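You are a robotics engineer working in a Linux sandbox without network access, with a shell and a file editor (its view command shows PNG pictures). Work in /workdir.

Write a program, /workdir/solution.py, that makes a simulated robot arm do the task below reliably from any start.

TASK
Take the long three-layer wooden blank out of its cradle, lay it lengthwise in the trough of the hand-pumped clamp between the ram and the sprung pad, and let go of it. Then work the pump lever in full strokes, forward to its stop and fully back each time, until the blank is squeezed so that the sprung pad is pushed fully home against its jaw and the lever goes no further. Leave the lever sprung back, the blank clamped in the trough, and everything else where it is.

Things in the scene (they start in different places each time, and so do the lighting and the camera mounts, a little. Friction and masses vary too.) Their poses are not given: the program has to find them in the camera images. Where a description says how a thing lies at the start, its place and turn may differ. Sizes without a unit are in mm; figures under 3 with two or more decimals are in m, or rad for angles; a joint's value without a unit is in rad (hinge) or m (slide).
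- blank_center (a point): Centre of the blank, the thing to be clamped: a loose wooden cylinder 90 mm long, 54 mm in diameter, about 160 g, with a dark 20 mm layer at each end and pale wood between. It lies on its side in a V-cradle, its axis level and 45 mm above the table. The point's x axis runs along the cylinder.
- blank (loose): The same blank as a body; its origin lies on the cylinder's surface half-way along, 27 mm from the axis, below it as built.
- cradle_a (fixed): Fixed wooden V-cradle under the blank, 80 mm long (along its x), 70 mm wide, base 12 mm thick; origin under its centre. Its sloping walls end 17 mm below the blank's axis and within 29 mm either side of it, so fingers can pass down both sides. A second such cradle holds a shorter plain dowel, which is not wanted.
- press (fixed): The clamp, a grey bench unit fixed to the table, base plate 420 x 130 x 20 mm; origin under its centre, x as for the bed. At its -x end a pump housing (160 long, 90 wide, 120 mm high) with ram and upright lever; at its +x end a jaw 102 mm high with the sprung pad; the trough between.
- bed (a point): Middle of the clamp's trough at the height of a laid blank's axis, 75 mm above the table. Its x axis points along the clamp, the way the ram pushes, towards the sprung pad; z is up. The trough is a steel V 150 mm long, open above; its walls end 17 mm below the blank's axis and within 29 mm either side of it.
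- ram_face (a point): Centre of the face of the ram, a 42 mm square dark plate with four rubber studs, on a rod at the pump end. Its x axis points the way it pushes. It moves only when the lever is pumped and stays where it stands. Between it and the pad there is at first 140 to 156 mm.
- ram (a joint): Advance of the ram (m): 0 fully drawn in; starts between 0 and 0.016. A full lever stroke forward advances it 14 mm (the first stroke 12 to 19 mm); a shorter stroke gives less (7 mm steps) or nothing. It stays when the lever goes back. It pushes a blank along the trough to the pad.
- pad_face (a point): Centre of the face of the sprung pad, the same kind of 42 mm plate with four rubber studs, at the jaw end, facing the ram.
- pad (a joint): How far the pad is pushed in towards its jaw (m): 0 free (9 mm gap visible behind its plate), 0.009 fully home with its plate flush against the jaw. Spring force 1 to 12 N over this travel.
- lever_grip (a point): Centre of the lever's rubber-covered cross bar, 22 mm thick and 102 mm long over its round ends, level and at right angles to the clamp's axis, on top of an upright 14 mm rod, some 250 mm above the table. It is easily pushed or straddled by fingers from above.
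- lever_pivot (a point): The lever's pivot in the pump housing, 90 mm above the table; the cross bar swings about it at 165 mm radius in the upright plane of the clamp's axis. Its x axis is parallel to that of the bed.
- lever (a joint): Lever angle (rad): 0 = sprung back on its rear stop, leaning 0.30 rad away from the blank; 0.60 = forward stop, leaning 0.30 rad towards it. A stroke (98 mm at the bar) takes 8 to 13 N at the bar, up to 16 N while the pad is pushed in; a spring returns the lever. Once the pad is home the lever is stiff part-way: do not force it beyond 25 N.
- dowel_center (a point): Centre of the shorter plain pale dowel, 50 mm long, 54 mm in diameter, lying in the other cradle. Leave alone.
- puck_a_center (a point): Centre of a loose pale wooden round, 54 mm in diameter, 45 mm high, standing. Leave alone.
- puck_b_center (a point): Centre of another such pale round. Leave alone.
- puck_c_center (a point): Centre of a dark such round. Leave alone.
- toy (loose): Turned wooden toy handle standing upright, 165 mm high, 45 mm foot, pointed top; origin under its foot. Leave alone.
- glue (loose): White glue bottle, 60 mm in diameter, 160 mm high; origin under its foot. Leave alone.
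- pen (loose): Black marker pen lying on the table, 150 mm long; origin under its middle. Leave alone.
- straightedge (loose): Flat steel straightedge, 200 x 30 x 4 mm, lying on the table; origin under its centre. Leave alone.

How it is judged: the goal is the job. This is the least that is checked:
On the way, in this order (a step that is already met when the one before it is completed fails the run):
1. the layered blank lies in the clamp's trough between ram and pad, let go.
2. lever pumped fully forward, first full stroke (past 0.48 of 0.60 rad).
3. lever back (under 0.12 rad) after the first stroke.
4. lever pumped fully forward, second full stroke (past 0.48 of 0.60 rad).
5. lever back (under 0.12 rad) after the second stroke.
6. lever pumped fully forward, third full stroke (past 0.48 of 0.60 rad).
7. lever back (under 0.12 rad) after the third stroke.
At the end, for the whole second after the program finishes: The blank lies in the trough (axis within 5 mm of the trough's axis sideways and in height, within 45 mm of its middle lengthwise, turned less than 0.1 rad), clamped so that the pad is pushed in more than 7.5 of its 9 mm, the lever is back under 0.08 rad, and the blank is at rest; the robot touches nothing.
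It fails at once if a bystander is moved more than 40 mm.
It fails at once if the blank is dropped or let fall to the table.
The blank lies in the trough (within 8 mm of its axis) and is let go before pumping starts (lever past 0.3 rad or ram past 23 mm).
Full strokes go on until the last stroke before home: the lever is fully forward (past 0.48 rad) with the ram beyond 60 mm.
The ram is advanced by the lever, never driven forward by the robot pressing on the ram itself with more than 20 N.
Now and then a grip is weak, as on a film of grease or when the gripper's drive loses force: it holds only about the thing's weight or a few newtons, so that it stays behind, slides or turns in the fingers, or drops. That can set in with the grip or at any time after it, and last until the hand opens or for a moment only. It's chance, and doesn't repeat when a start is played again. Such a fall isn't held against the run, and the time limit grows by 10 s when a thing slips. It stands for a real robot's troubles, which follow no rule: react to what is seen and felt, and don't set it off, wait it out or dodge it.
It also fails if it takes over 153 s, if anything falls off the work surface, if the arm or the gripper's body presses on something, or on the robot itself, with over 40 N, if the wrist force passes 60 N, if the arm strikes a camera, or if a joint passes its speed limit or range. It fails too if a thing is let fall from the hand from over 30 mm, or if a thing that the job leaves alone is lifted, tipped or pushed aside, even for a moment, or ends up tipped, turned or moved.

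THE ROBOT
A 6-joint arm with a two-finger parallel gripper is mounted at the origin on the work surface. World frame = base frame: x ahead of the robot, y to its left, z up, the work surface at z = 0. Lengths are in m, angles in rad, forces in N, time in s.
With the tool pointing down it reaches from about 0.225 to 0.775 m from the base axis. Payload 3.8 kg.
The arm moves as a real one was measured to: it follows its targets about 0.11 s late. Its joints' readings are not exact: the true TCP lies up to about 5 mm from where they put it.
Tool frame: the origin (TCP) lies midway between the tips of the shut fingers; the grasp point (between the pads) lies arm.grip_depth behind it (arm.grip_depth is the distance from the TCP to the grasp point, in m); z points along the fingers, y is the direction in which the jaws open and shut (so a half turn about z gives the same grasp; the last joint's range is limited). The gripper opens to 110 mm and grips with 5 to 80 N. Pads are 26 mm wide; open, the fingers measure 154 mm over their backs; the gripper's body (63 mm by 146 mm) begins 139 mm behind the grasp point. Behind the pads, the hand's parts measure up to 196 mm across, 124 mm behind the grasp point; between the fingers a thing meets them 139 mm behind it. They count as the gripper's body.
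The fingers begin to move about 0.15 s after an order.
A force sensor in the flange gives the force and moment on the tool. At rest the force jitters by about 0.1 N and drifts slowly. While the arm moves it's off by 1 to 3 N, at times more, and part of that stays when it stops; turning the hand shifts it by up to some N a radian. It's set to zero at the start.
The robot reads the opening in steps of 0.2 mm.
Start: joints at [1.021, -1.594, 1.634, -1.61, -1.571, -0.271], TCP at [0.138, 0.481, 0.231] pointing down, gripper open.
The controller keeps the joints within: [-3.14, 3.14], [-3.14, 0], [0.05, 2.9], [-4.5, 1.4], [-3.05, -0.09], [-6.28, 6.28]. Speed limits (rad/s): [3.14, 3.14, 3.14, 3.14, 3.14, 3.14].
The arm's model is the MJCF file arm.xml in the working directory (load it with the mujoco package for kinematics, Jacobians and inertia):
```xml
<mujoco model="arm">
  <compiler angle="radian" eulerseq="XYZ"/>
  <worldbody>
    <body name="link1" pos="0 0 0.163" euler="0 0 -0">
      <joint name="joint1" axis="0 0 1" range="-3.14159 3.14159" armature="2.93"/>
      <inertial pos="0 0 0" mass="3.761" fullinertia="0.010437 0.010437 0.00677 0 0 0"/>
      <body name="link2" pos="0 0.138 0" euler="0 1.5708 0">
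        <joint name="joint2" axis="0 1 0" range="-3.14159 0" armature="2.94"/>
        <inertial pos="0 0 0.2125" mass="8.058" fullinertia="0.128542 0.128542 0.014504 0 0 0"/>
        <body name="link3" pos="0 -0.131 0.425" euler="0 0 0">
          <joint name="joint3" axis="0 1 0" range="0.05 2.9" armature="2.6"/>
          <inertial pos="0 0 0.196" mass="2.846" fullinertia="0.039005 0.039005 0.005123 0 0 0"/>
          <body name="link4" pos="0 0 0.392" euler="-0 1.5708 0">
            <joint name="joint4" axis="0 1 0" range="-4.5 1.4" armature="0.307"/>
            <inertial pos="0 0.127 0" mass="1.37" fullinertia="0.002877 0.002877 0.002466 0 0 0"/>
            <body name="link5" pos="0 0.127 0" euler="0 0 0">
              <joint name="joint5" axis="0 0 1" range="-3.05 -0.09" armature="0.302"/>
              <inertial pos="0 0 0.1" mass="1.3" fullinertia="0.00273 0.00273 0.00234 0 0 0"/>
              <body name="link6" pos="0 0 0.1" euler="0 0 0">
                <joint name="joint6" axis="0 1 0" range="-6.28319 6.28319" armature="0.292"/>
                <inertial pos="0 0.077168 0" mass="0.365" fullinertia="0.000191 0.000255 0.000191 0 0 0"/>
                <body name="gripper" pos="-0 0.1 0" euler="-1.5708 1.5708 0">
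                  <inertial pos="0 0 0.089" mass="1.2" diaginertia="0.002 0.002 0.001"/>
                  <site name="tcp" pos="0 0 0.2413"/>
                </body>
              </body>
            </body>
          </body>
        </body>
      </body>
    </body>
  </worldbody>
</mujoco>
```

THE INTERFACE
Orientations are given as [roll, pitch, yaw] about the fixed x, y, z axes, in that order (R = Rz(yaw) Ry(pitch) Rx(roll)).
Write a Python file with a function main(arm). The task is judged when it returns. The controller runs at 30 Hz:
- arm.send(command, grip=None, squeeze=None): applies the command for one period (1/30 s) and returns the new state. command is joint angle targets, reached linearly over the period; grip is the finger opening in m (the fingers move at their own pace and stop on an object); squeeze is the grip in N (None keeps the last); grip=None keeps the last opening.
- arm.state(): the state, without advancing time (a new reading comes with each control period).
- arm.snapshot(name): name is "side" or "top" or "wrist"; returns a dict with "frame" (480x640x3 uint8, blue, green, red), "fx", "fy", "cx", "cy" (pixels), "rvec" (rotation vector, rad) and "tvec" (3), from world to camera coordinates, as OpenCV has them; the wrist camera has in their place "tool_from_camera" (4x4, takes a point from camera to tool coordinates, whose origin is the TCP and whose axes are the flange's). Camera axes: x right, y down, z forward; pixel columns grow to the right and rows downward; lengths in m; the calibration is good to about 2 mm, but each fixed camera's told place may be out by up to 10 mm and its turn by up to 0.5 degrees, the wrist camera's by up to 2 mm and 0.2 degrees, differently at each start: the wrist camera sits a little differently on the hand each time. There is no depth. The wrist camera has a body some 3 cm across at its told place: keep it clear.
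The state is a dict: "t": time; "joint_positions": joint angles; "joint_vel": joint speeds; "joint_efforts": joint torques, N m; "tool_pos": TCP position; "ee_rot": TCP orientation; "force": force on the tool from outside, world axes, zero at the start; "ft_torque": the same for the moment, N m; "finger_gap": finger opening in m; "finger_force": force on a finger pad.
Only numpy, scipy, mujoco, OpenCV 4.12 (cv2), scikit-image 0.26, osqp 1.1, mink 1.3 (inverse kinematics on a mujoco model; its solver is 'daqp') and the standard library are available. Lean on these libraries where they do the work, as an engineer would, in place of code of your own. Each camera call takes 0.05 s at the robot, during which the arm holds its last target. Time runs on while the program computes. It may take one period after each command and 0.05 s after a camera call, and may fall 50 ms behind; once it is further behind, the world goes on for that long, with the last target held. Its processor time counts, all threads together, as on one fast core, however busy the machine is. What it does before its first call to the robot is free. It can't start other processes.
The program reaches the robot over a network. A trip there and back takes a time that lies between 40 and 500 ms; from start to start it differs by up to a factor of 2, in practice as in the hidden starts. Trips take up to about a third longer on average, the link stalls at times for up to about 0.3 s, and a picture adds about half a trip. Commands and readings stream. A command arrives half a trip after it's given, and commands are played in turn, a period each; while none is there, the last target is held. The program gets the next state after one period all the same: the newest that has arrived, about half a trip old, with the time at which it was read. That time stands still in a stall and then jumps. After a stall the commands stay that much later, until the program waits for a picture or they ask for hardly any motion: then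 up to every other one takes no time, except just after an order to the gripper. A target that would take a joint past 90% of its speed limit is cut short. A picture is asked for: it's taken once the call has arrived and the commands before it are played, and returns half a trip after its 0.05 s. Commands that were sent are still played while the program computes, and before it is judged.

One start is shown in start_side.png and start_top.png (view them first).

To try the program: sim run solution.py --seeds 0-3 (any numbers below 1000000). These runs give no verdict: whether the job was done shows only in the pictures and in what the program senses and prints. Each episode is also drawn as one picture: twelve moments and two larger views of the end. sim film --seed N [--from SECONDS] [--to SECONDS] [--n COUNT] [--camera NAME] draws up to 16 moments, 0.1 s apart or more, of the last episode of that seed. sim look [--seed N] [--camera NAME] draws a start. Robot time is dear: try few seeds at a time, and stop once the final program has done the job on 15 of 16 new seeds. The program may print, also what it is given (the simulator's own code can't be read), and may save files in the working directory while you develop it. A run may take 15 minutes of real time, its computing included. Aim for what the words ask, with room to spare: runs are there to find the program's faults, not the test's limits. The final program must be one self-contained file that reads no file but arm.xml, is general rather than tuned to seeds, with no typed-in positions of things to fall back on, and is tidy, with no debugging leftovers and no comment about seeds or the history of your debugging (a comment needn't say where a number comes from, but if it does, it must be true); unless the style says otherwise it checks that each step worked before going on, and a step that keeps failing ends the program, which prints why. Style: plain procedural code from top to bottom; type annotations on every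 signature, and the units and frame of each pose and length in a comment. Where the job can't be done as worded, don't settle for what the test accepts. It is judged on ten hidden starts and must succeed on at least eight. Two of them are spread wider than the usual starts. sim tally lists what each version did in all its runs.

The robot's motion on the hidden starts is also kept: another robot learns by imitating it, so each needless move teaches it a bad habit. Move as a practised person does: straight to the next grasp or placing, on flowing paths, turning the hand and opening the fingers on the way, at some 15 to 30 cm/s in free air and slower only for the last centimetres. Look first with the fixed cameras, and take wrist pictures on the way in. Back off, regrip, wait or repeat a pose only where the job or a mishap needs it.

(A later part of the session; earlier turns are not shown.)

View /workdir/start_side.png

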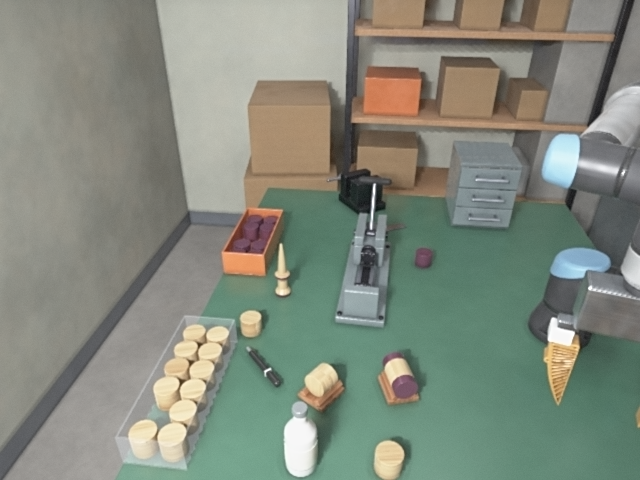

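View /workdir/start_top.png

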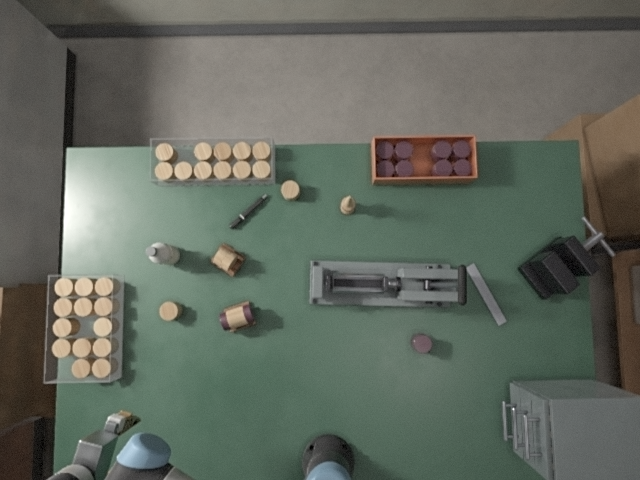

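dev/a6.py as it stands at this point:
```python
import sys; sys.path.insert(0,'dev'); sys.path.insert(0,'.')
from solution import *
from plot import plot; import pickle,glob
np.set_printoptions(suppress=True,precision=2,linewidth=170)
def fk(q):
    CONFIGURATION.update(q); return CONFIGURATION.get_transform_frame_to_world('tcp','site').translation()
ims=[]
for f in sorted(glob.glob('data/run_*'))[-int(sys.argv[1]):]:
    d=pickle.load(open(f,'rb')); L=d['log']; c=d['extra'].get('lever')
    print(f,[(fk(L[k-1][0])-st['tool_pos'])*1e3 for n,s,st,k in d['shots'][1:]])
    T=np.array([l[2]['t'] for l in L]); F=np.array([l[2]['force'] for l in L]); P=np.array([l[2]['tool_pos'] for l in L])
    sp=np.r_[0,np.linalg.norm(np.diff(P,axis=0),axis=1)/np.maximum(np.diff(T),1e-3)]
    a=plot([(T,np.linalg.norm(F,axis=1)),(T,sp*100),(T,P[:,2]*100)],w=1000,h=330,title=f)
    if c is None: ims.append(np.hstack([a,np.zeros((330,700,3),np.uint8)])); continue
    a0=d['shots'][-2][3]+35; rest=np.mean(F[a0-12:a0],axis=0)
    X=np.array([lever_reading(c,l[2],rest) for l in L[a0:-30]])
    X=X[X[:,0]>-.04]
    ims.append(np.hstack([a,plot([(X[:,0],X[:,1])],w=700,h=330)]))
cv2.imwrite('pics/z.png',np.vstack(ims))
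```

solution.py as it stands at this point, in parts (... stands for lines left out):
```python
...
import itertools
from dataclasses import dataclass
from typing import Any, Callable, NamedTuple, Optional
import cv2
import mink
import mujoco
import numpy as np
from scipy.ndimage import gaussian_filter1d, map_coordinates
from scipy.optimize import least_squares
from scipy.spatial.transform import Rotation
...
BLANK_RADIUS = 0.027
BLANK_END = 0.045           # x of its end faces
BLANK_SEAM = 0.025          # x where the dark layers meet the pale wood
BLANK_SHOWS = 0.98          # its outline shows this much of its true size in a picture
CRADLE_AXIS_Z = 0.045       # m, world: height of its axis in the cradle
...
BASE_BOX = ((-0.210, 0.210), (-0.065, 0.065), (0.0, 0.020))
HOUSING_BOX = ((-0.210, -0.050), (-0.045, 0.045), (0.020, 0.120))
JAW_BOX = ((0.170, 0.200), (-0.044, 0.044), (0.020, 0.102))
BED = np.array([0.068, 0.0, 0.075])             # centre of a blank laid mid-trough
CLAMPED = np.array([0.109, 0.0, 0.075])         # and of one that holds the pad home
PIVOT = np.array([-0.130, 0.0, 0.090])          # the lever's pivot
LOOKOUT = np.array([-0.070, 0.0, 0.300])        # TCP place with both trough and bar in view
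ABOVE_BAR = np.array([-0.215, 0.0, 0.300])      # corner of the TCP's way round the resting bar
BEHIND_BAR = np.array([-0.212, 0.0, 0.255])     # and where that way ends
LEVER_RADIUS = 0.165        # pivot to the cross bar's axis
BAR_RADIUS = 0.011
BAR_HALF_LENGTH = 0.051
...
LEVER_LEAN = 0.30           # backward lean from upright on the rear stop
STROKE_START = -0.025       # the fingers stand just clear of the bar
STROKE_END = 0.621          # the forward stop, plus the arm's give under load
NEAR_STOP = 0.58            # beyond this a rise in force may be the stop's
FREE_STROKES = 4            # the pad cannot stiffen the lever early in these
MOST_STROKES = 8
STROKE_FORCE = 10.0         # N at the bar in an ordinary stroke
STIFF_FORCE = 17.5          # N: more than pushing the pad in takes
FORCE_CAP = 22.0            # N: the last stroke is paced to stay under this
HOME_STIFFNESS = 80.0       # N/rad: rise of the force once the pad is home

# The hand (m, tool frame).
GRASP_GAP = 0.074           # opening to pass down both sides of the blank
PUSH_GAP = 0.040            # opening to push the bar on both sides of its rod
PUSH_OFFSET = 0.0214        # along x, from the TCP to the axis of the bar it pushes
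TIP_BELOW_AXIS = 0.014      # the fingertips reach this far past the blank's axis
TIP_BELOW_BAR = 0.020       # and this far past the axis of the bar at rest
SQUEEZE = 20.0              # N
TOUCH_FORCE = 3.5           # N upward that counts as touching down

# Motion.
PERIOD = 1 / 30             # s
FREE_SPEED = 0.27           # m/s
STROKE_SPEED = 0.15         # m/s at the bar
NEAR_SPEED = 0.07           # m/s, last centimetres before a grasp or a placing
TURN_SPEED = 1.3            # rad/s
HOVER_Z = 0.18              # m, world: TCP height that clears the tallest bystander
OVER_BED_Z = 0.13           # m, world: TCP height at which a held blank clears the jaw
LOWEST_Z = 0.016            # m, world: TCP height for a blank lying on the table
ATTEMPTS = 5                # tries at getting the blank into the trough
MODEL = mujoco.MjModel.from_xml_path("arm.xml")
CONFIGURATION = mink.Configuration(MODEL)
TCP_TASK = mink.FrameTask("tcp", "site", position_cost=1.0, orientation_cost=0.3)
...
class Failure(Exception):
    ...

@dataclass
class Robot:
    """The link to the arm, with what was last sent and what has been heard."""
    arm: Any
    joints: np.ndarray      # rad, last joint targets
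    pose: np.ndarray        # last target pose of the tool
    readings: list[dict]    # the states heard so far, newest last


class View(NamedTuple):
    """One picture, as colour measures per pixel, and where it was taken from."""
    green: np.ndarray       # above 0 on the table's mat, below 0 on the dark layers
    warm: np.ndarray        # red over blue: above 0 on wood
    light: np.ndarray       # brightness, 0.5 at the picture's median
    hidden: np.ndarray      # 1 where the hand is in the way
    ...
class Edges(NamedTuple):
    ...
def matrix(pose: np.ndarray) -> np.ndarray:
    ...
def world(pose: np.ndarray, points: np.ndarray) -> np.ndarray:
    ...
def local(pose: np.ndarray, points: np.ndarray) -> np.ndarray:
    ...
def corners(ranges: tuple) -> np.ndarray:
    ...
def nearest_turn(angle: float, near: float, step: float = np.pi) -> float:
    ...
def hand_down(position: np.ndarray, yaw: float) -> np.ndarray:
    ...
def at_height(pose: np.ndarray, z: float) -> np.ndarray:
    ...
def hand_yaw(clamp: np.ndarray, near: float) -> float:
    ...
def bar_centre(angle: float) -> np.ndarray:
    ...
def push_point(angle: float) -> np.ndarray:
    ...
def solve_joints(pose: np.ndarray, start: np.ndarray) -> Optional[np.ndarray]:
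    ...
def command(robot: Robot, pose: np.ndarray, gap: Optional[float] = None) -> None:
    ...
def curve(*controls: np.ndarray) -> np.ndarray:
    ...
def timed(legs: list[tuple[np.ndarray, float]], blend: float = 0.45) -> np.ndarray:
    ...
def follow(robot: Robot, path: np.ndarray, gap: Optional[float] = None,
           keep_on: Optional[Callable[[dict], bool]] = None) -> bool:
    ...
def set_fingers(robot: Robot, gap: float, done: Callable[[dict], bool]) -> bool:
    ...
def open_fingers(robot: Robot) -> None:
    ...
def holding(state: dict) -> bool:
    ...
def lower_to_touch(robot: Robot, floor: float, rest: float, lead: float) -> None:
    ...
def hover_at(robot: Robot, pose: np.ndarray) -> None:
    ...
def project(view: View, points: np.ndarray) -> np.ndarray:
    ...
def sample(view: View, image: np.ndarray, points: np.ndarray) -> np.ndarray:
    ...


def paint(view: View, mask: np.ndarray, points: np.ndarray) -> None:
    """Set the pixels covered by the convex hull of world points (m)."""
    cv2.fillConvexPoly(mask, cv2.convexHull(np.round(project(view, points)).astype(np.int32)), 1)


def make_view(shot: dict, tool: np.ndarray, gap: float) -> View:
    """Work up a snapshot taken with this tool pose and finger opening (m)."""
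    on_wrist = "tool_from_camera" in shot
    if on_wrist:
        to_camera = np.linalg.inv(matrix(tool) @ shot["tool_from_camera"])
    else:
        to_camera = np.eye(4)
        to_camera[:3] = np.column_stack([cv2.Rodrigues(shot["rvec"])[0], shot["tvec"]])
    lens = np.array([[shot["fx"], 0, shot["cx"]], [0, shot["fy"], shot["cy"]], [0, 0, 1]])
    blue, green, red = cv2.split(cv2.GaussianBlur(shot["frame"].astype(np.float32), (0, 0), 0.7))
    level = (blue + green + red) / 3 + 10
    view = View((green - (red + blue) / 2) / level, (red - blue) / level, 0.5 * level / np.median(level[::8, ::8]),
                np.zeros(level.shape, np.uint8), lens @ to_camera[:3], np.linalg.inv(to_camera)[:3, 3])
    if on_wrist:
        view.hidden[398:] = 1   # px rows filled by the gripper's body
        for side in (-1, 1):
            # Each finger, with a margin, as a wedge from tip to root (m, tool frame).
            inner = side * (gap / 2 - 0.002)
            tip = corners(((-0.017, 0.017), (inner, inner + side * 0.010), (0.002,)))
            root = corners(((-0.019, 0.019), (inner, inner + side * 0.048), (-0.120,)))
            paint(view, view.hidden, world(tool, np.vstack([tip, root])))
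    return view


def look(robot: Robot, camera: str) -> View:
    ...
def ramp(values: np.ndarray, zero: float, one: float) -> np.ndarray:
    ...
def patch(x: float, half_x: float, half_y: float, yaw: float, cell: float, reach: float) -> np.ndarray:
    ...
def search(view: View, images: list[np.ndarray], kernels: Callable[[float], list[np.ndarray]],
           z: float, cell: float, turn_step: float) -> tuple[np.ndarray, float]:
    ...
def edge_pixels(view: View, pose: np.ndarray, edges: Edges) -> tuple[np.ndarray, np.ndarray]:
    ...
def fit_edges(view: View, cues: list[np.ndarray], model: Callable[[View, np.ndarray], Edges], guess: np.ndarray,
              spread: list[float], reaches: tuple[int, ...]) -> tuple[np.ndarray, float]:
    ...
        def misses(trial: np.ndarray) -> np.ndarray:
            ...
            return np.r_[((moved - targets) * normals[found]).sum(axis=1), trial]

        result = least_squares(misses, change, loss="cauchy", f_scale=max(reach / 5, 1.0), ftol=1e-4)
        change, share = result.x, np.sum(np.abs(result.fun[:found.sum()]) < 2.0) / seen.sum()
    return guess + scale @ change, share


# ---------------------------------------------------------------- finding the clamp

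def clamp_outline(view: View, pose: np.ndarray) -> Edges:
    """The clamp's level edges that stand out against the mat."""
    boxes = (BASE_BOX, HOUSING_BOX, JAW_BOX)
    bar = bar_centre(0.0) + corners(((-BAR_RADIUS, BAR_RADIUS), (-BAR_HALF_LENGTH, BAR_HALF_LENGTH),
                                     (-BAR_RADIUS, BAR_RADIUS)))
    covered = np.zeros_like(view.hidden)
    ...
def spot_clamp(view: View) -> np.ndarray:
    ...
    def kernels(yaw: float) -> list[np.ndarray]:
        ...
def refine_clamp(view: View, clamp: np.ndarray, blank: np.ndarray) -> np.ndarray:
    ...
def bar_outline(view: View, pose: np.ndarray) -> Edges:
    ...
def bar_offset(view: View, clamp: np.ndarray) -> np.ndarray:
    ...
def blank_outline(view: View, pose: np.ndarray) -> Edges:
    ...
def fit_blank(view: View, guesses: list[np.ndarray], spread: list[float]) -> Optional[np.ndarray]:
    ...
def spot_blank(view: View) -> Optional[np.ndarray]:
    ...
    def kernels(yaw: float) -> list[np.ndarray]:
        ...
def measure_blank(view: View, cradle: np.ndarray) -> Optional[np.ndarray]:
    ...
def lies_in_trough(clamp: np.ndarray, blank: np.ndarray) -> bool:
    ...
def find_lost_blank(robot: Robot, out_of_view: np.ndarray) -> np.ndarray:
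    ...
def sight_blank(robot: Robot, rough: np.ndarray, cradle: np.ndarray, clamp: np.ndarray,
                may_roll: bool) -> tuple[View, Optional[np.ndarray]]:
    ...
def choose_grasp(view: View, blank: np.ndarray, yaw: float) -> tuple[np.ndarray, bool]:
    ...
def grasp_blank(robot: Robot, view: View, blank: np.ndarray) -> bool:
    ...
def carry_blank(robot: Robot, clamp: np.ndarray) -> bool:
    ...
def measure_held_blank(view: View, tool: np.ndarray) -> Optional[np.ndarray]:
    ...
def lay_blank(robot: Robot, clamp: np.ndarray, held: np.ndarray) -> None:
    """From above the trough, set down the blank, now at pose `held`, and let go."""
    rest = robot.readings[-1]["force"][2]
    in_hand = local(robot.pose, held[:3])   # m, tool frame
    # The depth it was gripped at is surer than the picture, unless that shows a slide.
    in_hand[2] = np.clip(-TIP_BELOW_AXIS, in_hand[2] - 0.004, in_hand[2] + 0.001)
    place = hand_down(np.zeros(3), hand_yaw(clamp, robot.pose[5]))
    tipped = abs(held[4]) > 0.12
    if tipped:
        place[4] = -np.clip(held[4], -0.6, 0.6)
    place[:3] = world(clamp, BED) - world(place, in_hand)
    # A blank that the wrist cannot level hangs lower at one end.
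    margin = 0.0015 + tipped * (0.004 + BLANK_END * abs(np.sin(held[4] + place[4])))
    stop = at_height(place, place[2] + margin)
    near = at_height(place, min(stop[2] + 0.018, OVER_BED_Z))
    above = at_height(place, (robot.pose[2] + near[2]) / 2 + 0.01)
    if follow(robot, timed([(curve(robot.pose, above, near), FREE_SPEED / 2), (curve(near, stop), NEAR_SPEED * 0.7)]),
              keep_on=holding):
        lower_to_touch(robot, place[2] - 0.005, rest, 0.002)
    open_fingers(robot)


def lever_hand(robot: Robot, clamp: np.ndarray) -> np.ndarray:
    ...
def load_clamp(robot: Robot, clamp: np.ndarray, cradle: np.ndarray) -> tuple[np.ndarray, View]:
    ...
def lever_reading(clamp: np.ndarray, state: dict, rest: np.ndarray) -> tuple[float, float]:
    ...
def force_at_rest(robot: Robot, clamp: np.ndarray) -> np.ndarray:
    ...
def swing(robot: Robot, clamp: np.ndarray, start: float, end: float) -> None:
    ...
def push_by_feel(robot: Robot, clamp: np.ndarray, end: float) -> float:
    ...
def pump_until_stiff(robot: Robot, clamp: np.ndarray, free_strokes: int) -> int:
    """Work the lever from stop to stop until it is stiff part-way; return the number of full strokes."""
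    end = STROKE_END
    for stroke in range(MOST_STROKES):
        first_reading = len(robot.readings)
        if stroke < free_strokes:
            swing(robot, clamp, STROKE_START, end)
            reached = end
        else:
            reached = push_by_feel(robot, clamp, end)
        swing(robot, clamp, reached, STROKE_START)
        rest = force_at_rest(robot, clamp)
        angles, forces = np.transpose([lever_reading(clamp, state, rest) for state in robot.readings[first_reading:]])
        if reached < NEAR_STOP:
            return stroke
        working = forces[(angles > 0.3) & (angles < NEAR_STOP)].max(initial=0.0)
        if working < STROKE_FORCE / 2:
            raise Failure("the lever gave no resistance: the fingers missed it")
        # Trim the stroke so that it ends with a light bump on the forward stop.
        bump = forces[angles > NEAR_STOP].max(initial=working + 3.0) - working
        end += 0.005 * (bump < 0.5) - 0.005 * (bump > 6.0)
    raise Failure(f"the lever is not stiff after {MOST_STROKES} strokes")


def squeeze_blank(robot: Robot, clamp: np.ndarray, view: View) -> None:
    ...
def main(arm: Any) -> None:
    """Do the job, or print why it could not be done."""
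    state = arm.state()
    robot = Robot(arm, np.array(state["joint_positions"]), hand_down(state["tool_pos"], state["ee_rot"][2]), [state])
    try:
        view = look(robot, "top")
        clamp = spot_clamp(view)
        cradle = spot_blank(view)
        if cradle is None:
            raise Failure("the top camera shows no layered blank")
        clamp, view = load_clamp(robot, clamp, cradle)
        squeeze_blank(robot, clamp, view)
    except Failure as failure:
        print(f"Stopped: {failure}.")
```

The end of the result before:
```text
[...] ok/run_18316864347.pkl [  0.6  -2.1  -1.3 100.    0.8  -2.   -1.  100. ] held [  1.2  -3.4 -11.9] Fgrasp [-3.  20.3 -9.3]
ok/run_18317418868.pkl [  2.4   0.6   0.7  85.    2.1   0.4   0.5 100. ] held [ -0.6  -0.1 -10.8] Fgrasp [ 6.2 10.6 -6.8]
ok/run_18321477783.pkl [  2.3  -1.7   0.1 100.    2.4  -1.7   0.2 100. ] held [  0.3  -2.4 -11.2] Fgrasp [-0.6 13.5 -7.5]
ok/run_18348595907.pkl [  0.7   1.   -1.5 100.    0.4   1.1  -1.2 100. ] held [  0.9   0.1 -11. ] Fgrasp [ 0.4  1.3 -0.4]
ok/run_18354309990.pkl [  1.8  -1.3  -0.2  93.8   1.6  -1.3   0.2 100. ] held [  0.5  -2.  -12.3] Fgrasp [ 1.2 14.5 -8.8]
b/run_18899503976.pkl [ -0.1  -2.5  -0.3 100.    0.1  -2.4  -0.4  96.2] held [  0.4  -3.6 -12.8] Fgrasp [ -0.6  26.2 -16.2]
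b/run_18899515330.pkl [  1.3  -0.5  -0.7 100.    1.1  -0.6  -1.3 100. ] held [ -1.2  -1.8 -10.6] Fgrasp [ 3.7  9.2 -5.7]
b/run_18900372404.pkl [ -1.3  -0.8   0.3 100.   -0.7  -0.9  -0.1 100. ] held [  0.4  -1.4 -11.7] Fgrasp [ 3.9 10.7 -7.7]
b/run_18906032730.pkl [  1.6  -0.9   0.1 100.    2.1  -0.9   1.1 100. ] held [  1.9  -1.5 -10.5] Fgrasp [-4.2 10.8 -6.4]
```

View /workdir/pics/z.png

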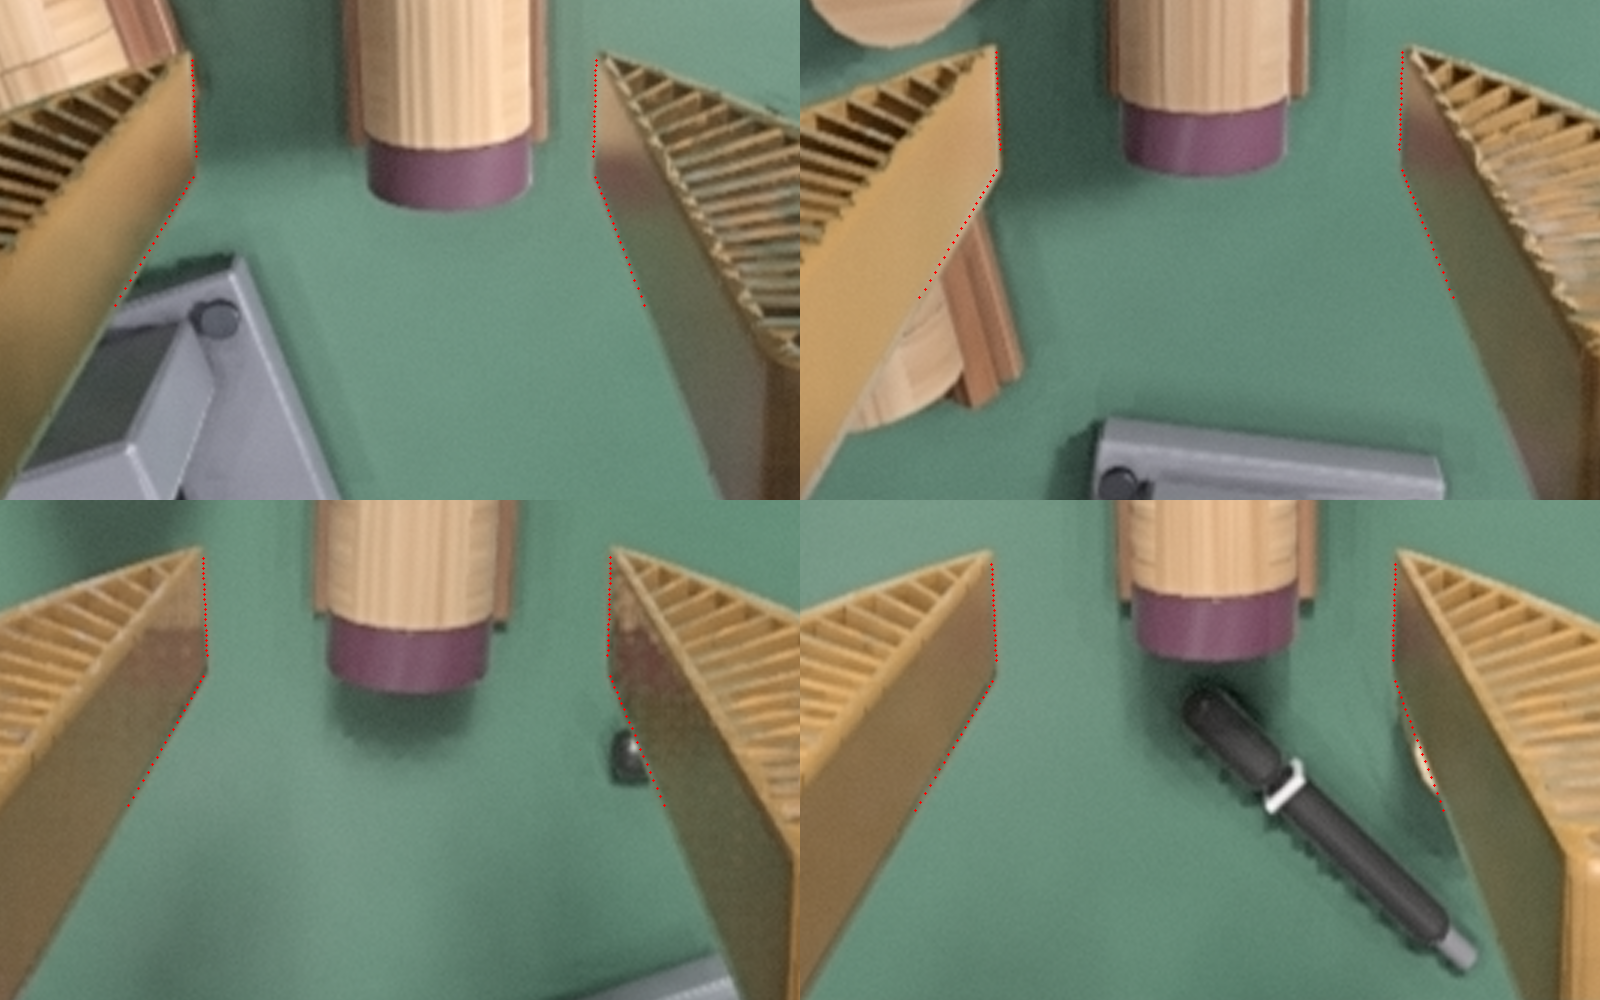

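```bash
cd /workdir; python - <<'E'
s=open('solution.py').read()
def rep(a,b):
    global s
    assert s.count(a)==1,a
    s=s.replace(a,b)
rep('''# The hand (m, tool frame).
''','''# The hand (m, tool frame).
FINGER_HALF_WIDTH = 0.013   # along x
FINGERS_SHOW_AT = np.array([0.001, 0.0008, 0.0])    # shift of their outline in a true picture
''')
rep('''    readings: list[dict]    # the states heard so far, newest last
''','''    readings: list[dict]    # the states heard so far, newest last
    aim_error: np.ndarray   # m, tool frame: how far the wrist camera's told place misplaces things
''')
rep('''def make_view(shot: dict, tool: np.ndarray, gap: float) -> View:
    """Work up a snapshot taken with this tool pose and finger opening (m)."""
    on_wrist = "tool_from_camera" in shot
    if on_wrist:
        to_camera = np.linalg.inv(matrix(tool) @ shot["tool_from_camera"])
''','''def make_view(shot: dict, tool: np.ndarray, gap: float, aim_error: np.ndarray) -> View:
    """Work up a snapshot taken with this tool pose, finger opening (m) and aim error (m, tool frame)."""
    on_wrist = "tool_from_camera" in shot
    if on_wrist:
        to_camera = np.linalg.inv(matrix(np.r_[world(tool, -aim_error), tool[3:]]) @ shot["tool_from_camera"])
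''')
a=s.index('def look(');b=s.index('def ramp(')
s=s[:a]+s[b:]
rep('''# ---------------------------------------------------------------- finding the clamp
''','''def measure_aim_error(view: View, tool: np.ndarray, gap: float) -> np.ndarray:
    """How far (m, tool frame) the open fingers show from where they are; zero if they cannot be made out."""
    x_axis, y_axis, z_axis = np.eye(3)
    samples = []
    for side in (-1, 1):
        tip = FINGERS_SHOW_AT + side * gap / 2 * y_axis
        samples += [(tip + x * x_axis, x_axis, -side * y_axis, 0) for x in np.linspace(-0.010, 0.010, 20)]
        samples += [(tip + [FINGER_HALF_WIDTH, 0, z], z_axis, x_axis, 0) for z in np.linspace(-0.004, -0.06, 20)]
    edges = Edges(*map(np.array, zip(*samples)))
    pose, share = fit_edges(view._replace(hidden=0 * view.hidden), [2 * view.warm * view.light], lambda *_: edges,
                            tool, [0.002, 0.002, 0.002, 0, 0, 0], (6, 3))
    return local(tool, pose[:3]) * [1, 1, 0] if share > 0.7 else np.zeros(3)


def look(robot: Robot, camera: str) -> View:
    """Take a picture. A wrist picture waits for the hand to settle, and open fingers in it correct its aim."""
    for _ in range(6 if camera == "wrist" else 0):
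        command(robot, robot.pose)
    shot = robot.arm.snapshot(camera)
    robot.readings.append(robot.arm.state())
    gap = robot.readings[-1]["finger_gap"]
    if camera == "wrist" and abs(gap - GRASP_GAP) < 0.002:
        robot.aim_error += measure_aim_error(make_view(shot, robot.pose, gap, robot.aim_error), robot.pose, gap)
    return make_view(shot, robot.pose, gap, robot.aim_error)


# ---------------------------------------------------------------- finding the clamp
''')
rep('''    robot = Robot(arm, np.array(state["joint_positions"]), hand_down(state["tool_pos"], state["ee_rot"][2]), [state])
''','''    start = hand_down(state["tool_pos"], state["ee_rot"][2])
    robot = Robot(arm, np.array(state["joint_positions"]), start, [state], np.zeros(3))
''')
rep("margin = 0.0015 +","margin = 0.002 +")
rep("lower_to_touch(robot, place[2] - 0.005, rest, 0.002)","lower_to_touch(robot, place[2] - 0.004, rest, 0.0016)")
rep("end += 0.005 * (bump < 0.5) - 0.005 * (bump > 6.0)","end += 0.005 if bump < 0.5 else -max(bump - 4.0, 0.0) / STOP_STIFFNESS")
rep('''HOME_STIFFNESS = 80.0 ''','''STOP_STIFFNESS = 1000.0     # N/rad: rise of the force against the forward stop
HOME_STIFFNESS = 80.0 ''')
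open('solution.py','w').write(s)
E
cat >> dev/trace.py <<'E'
_tr('measure_aim_error',lambda a,r:r)
E
cat > dev/go.sh <<'E'
cat solution.py dev/trace.py $2 dev/wrap.py > dev/x.py; sim run dev/x.py --seeds $1 | grep -v -E "drawn|printed:" | sed 's/np.float64//g; s/array//g; s/(forces smoothed.*limit)//'
E
sh dev/go.sh 31-36 | grep -v -E "search|choose|lies_in|lever_hand"; python dev/a6.py 6 >/dev/null
```

View /workdir/pics/z.png

```text
seed 31: ran (32.66 s, 0.61 s of it while the program computed)
  peaks : {'wrist_N': 22.97, 'joint_speed': 0.21}
      measure_aim_error [-0.0012 -0.0033 -0.    ]
      fit_edges ('blank_outline', ([0.5157, 0.2436, 0.045 , 0.    , 0.    , 1.3601]), 0.92)
      fit_edges ('blank_outline', ([ 0.572 , -0.0363,  0.1422,  0.    , -0.0377, -1.5708]), 0.85)
      measure_held_blank (([ 0.0005,  0.0004, -0.0122]), (-0.037660918253044476))
      fit_edges ('clamp_outline', ([ 0.5705, -0.1087,  0.    ,  0.    ,  0.    ,  1.5433]), 1.0)
      lower_to_touch ('t', 10.8833, 'z', (0.0593), 'floor', (0.057), 'F', (4.6))
      measure_aim_error [ 0.0003  0.0001 -0.    ]
      fit_edges ('blank_outline', ([ 0.5734, -0.0413,  0.073 ,  0.    , -0.0443,  1.5401]), 0.91)
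      fit_edges ('bar_outline', ([ 0.5671, -0.2859,  0.2476,  0.    ,  0.    ,  1.5433]), 1.0)
      pump_until_stiff 5
      fit_edges ('bar_outline', ([ 0.5688, -0.2851,  0.2476,  0.    ,  0.    ,  1.5433]), 1.0)
      fit_edges ('blank_outline', ([0.575 , 0.0005, 0.075 , 0.    , 0.    , 1.5395]), 0.92)
    Done: the lever went stiff after 5 full strokes and the blank holds the pad home.
    data/run_19059251606.pkl
seed 32: ran (32.51 s, 0.68 s of it while the program computed)
  peaks : {'wrist_N': 21.09, 'joint_speed': 0.25}
      measure_aim_error [ 0.0003 -0.0013 -0.    ]
      fit_edges ('blank_outline', ([0.5678, 0.349 , 0.045 , 0.    , 0.    , 1.7499]), 0.98)
      fit_edges ('blank_outline', ([ 0.5387, -0.0507,  0.1425,  0.    , -0.0446, -1.6617]), 0.88)
      measure_held_blank (([ 0.0002, -0.0003, -0.0125]), (-0.04459857947622667))
      fit_edges ('clamp_outline', ([ 0.5268, -0.1208,  0.    ,  0.    ,  0.    ,  1.4513]), 1.0)
      lower_to_touch ('t', 11.9333, 'z', (0.0604), 'floor', (0.057), 'F', (3.7))
      measure_aim_error [-0.0002 -0.     -0.    ]
      fit_edges ('blank_outline', ([ 0.5349, -0.0546,  0.0747,  0.    , -0.0311,  1.4601]), 0.78)
      fit_edges ('bar_outline', ([ 0.5079, -0.2977,  0.2476,  0.    ,  0.    ,  1.4513]), 1.0)
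      pump_until_stiff 4
      fit_edges ('bar_outline', ([ 0.5095, -0.2967,  0.2476,  0.    ,  0.    ,  1.4513]), 1.0)
      fit_edges ('blank_outline', ([ 0.5407, -0.0118,  0.075 ,  0.    ,  0.    ,  1.4571]), 0.94)
    Done: the lever went stiff after 4 full strokes and the blank holds the pad home.
    data/run_19058307321.pkl
seed 33: ran (33.87 s, 0.54 s of it while the program computed)
  peaks : {'wrist_N': 23.94, 'joint_speed': 0.21}
      measure_aim_error [-0.0023 -0.0016  0.    ]
      fit_edges ('blank_outline', ([0.5989, 0.1962, 0.045 , 0.    , 0.    , 1.469 ]), 0.96)
      fit_edges ('blank_outline', ([ 0.5402, -0.0468,  0.1425,  0.    , -0.0247, -1.7062]), 0.85)
      measure_held_blank (([-0.0001,  0.0003, -0.0125]), (-0.02469043830323374))
      fit_edges ('clamp_outline', ([ 0.5303, -0.1197,  0.    ,  0.    ,  0.    ,  1.4126]), 0.99)
      lower_to_touch ('t', 10.875, 'z', (0.0595), 'floor', (0.057), 'F', (5.2))
      measure_aim_error [ 0.0007 -0.0001 -0.    ]
      fit_edges ('blank_outline', ([ 0.5411, -0.0528,  0.072 ,  0.    , -0.0471,  1.4156]), 0.77)
      fit_edges ('bar_outline', ([ 0.5039, -0.2932,  0.2476,  0.    ,  0.    ,  1.4126]), 1.0)
      pump_until_stiff 5
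      fit_edges ('bar_outline', ([ 0.5055, -0.2932,  0.2476,  0.    ,  0.    ,  1.4126]), 1.0)
      fit_edges ('blank_outline', ([ 0.5481, -0.0111,  0.075 ,  0.    ,  0.    ,  1.4157]), 0.86)
    Done: the lever went stiff after 5 full strokes and the blank holds the pad home.
    data/run_19060761942.pkl
seed 34: ran (36.08 s, 0.52 s of it while the program computed)
  peaks : {'wrist_N': 20.9, 'joint_speed': 0.36}
      measure_aim_error [ 0.001  -0.0011 -0.    ]
      fit_edges ('blank_outline', ([0.4086, 0.3634, 0.045 , 0.    , 0.    , 1.9512]), 0.94)
      fit_edges ('blank_outline', ([ 0.5274, -0.0676,  0.1429,  0.    , -0.0293, -1.4408]), 0.9)
      measure_held_blank (([-0.0005,  0.0002, -0.0129]), (-0.029267619256662228))
      fit_edges ('clamp_outline', ([ 0.5302, -0.1381,  0.    ,  0.    ,  0.    ,  1.6514]), 1.0)
      lower_to_touch ('t', 11.5083, 'z', (0.0595), 'floor', (0.057), 'F', (3.8))
      measure_aim_error [ 0.0002 -0.     -0.    ]
      fit_edges ('blank_outline', ([ 0.5251, -0.0718,  0.0757,  0.    , -0.0271,  1.6549]), 0.96)
      fit_edges ('bar_outline', ([ 0.5459, -0.3149,  0.2476,  0.    ,  0.    ,  1.6514]), 1.0)
      pump_until_stiff 5
      fit_edges ('bar_outline', ([ 0.5479, -0.3144,  0.2476,  0.    ,  0.    ,  1.6514]), 1.0)
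      fit_edges ('blank_outline', ([ 0.5216, -0.0292,  0.075 ,  0.    ,  0.    ,  1.6511]), 0.96)
    Done: the lever went stiff after 5 full strokes and the blank holds the pad home.
    data/run_19064547336.pkl
seed 35: ran (37.41 s, 0.68 s of it while the program computed)
  peaks : {'wrist_N': 23.15, 'joint_speed': 0.25}
      measure_aim_error [ 0.001  -0.0021  0.    ]
      fit_edges ('blank_outline', ([0.5695, 0.3357, 0.045 , 0.    , 0.    , 1.8774]), 0.94)
      fit_edges ('blank_outline', ([ 0.5149, -0.0989,  0.1395,  0.    , -0.0537, -1.648 ]), 0.88)
      measure_held_blank (([ 0.0012,  0.0001, -0.0095]), (-0.0537056519100185))
      fit_edges ('clamp_outline', ([ 0.506 , -0.1645,  0.    ,  0.    ,  0.    ,  1.4689]), 1.0)
      lower_to_touch ('t', 12.5667, 'z', (0.0599), 'floor', (0.0575), 'F', (3.8))
      measure_aim_error [0.0002 0.0001 0.    ]
      fit_edges ('blank_outline', ([ 0.5126, -0.0966,  0.0707,  0.    , -0.0539,  1.4726]), 0.91)
      fit_edges ('bar_outline', ([ 0.4898, -0.3396,  0.2476,  0.    ,  0.    ,  1.4689]), 0.93)
      pump_until_stiff 5
      fit_edges ('bar_outline', ([ 0.4928, -0.3398,  0.2476,  0.    ,  0.    ,  1.4689]), 1.0)
      fit_edges ('blank_outline', ([ 0.5171, -0.0558,  0.075 ,  0.    ,  0.    ,  1.4653]), 0.92)
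    Done: the lever went stiff after 5 full strokes and the blank holds the pad home.
    data/run_19105838110.pkl
seed 36: ran (35.62 s, 0.42 s of it while the program computed)
  peaks : {'wrist_N': 25.03, 'joint_speed': 0.3}
      measure_aim_error [-0.0005 -0.0025  0.    ]
      fit_edges ('blank_outline', ([0.604 , 0.2741, 0.045 , 0.    , 0.    , 2.0641]), 0.97)
      fit_edges ('blank_outline', ([ 0.6269, -0.0827,  0.1424,  0.    , -0.0082, -1.6285]), 0.79)
      measure_held_blank (([-0.0006,  0.0008, -0.0124]), (-0.008216858967175352))
      fit_edges ('clamp_outline', ([ 0.6201, -0.1541,  0.    ,  0.    ,  0.    ,  1.5019]), 0.88)
      lower_to_touch ('t', 12.125, 'z', (0.0598), 'floor', (0.057), 'F', (4.0))
      measure_aim_error [0.0002 0.0002 0.    ]
      fit_edges ('blank_outline', ([ 0.6248, -0.087 ,  0.0718,  0.    , -0.0503,  1.5008]), 0.94)
      fit_edges ('bar_outline', ([ 0.6098, -0.3292,  0.2476,  0.    ,  0.    ,  1.5019]), 1.0)
      pump_until_stiff 5
      fit_edges ('bar_outline', ([ 0.6115, -0.3291,  0.2476,  0.    ,  0.    ,  1.5019]), 1.0)
      fit_edges ('blank_outline', ([ 0.6279, -0.0446,  0.075 ,  0.    ,  0.    ,  1.5032]), 0.95)
    Done: the lever went stiff after 5 full strokes and the blank holds the pad home.
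    data/run_19107445172.pkl
6 run
```

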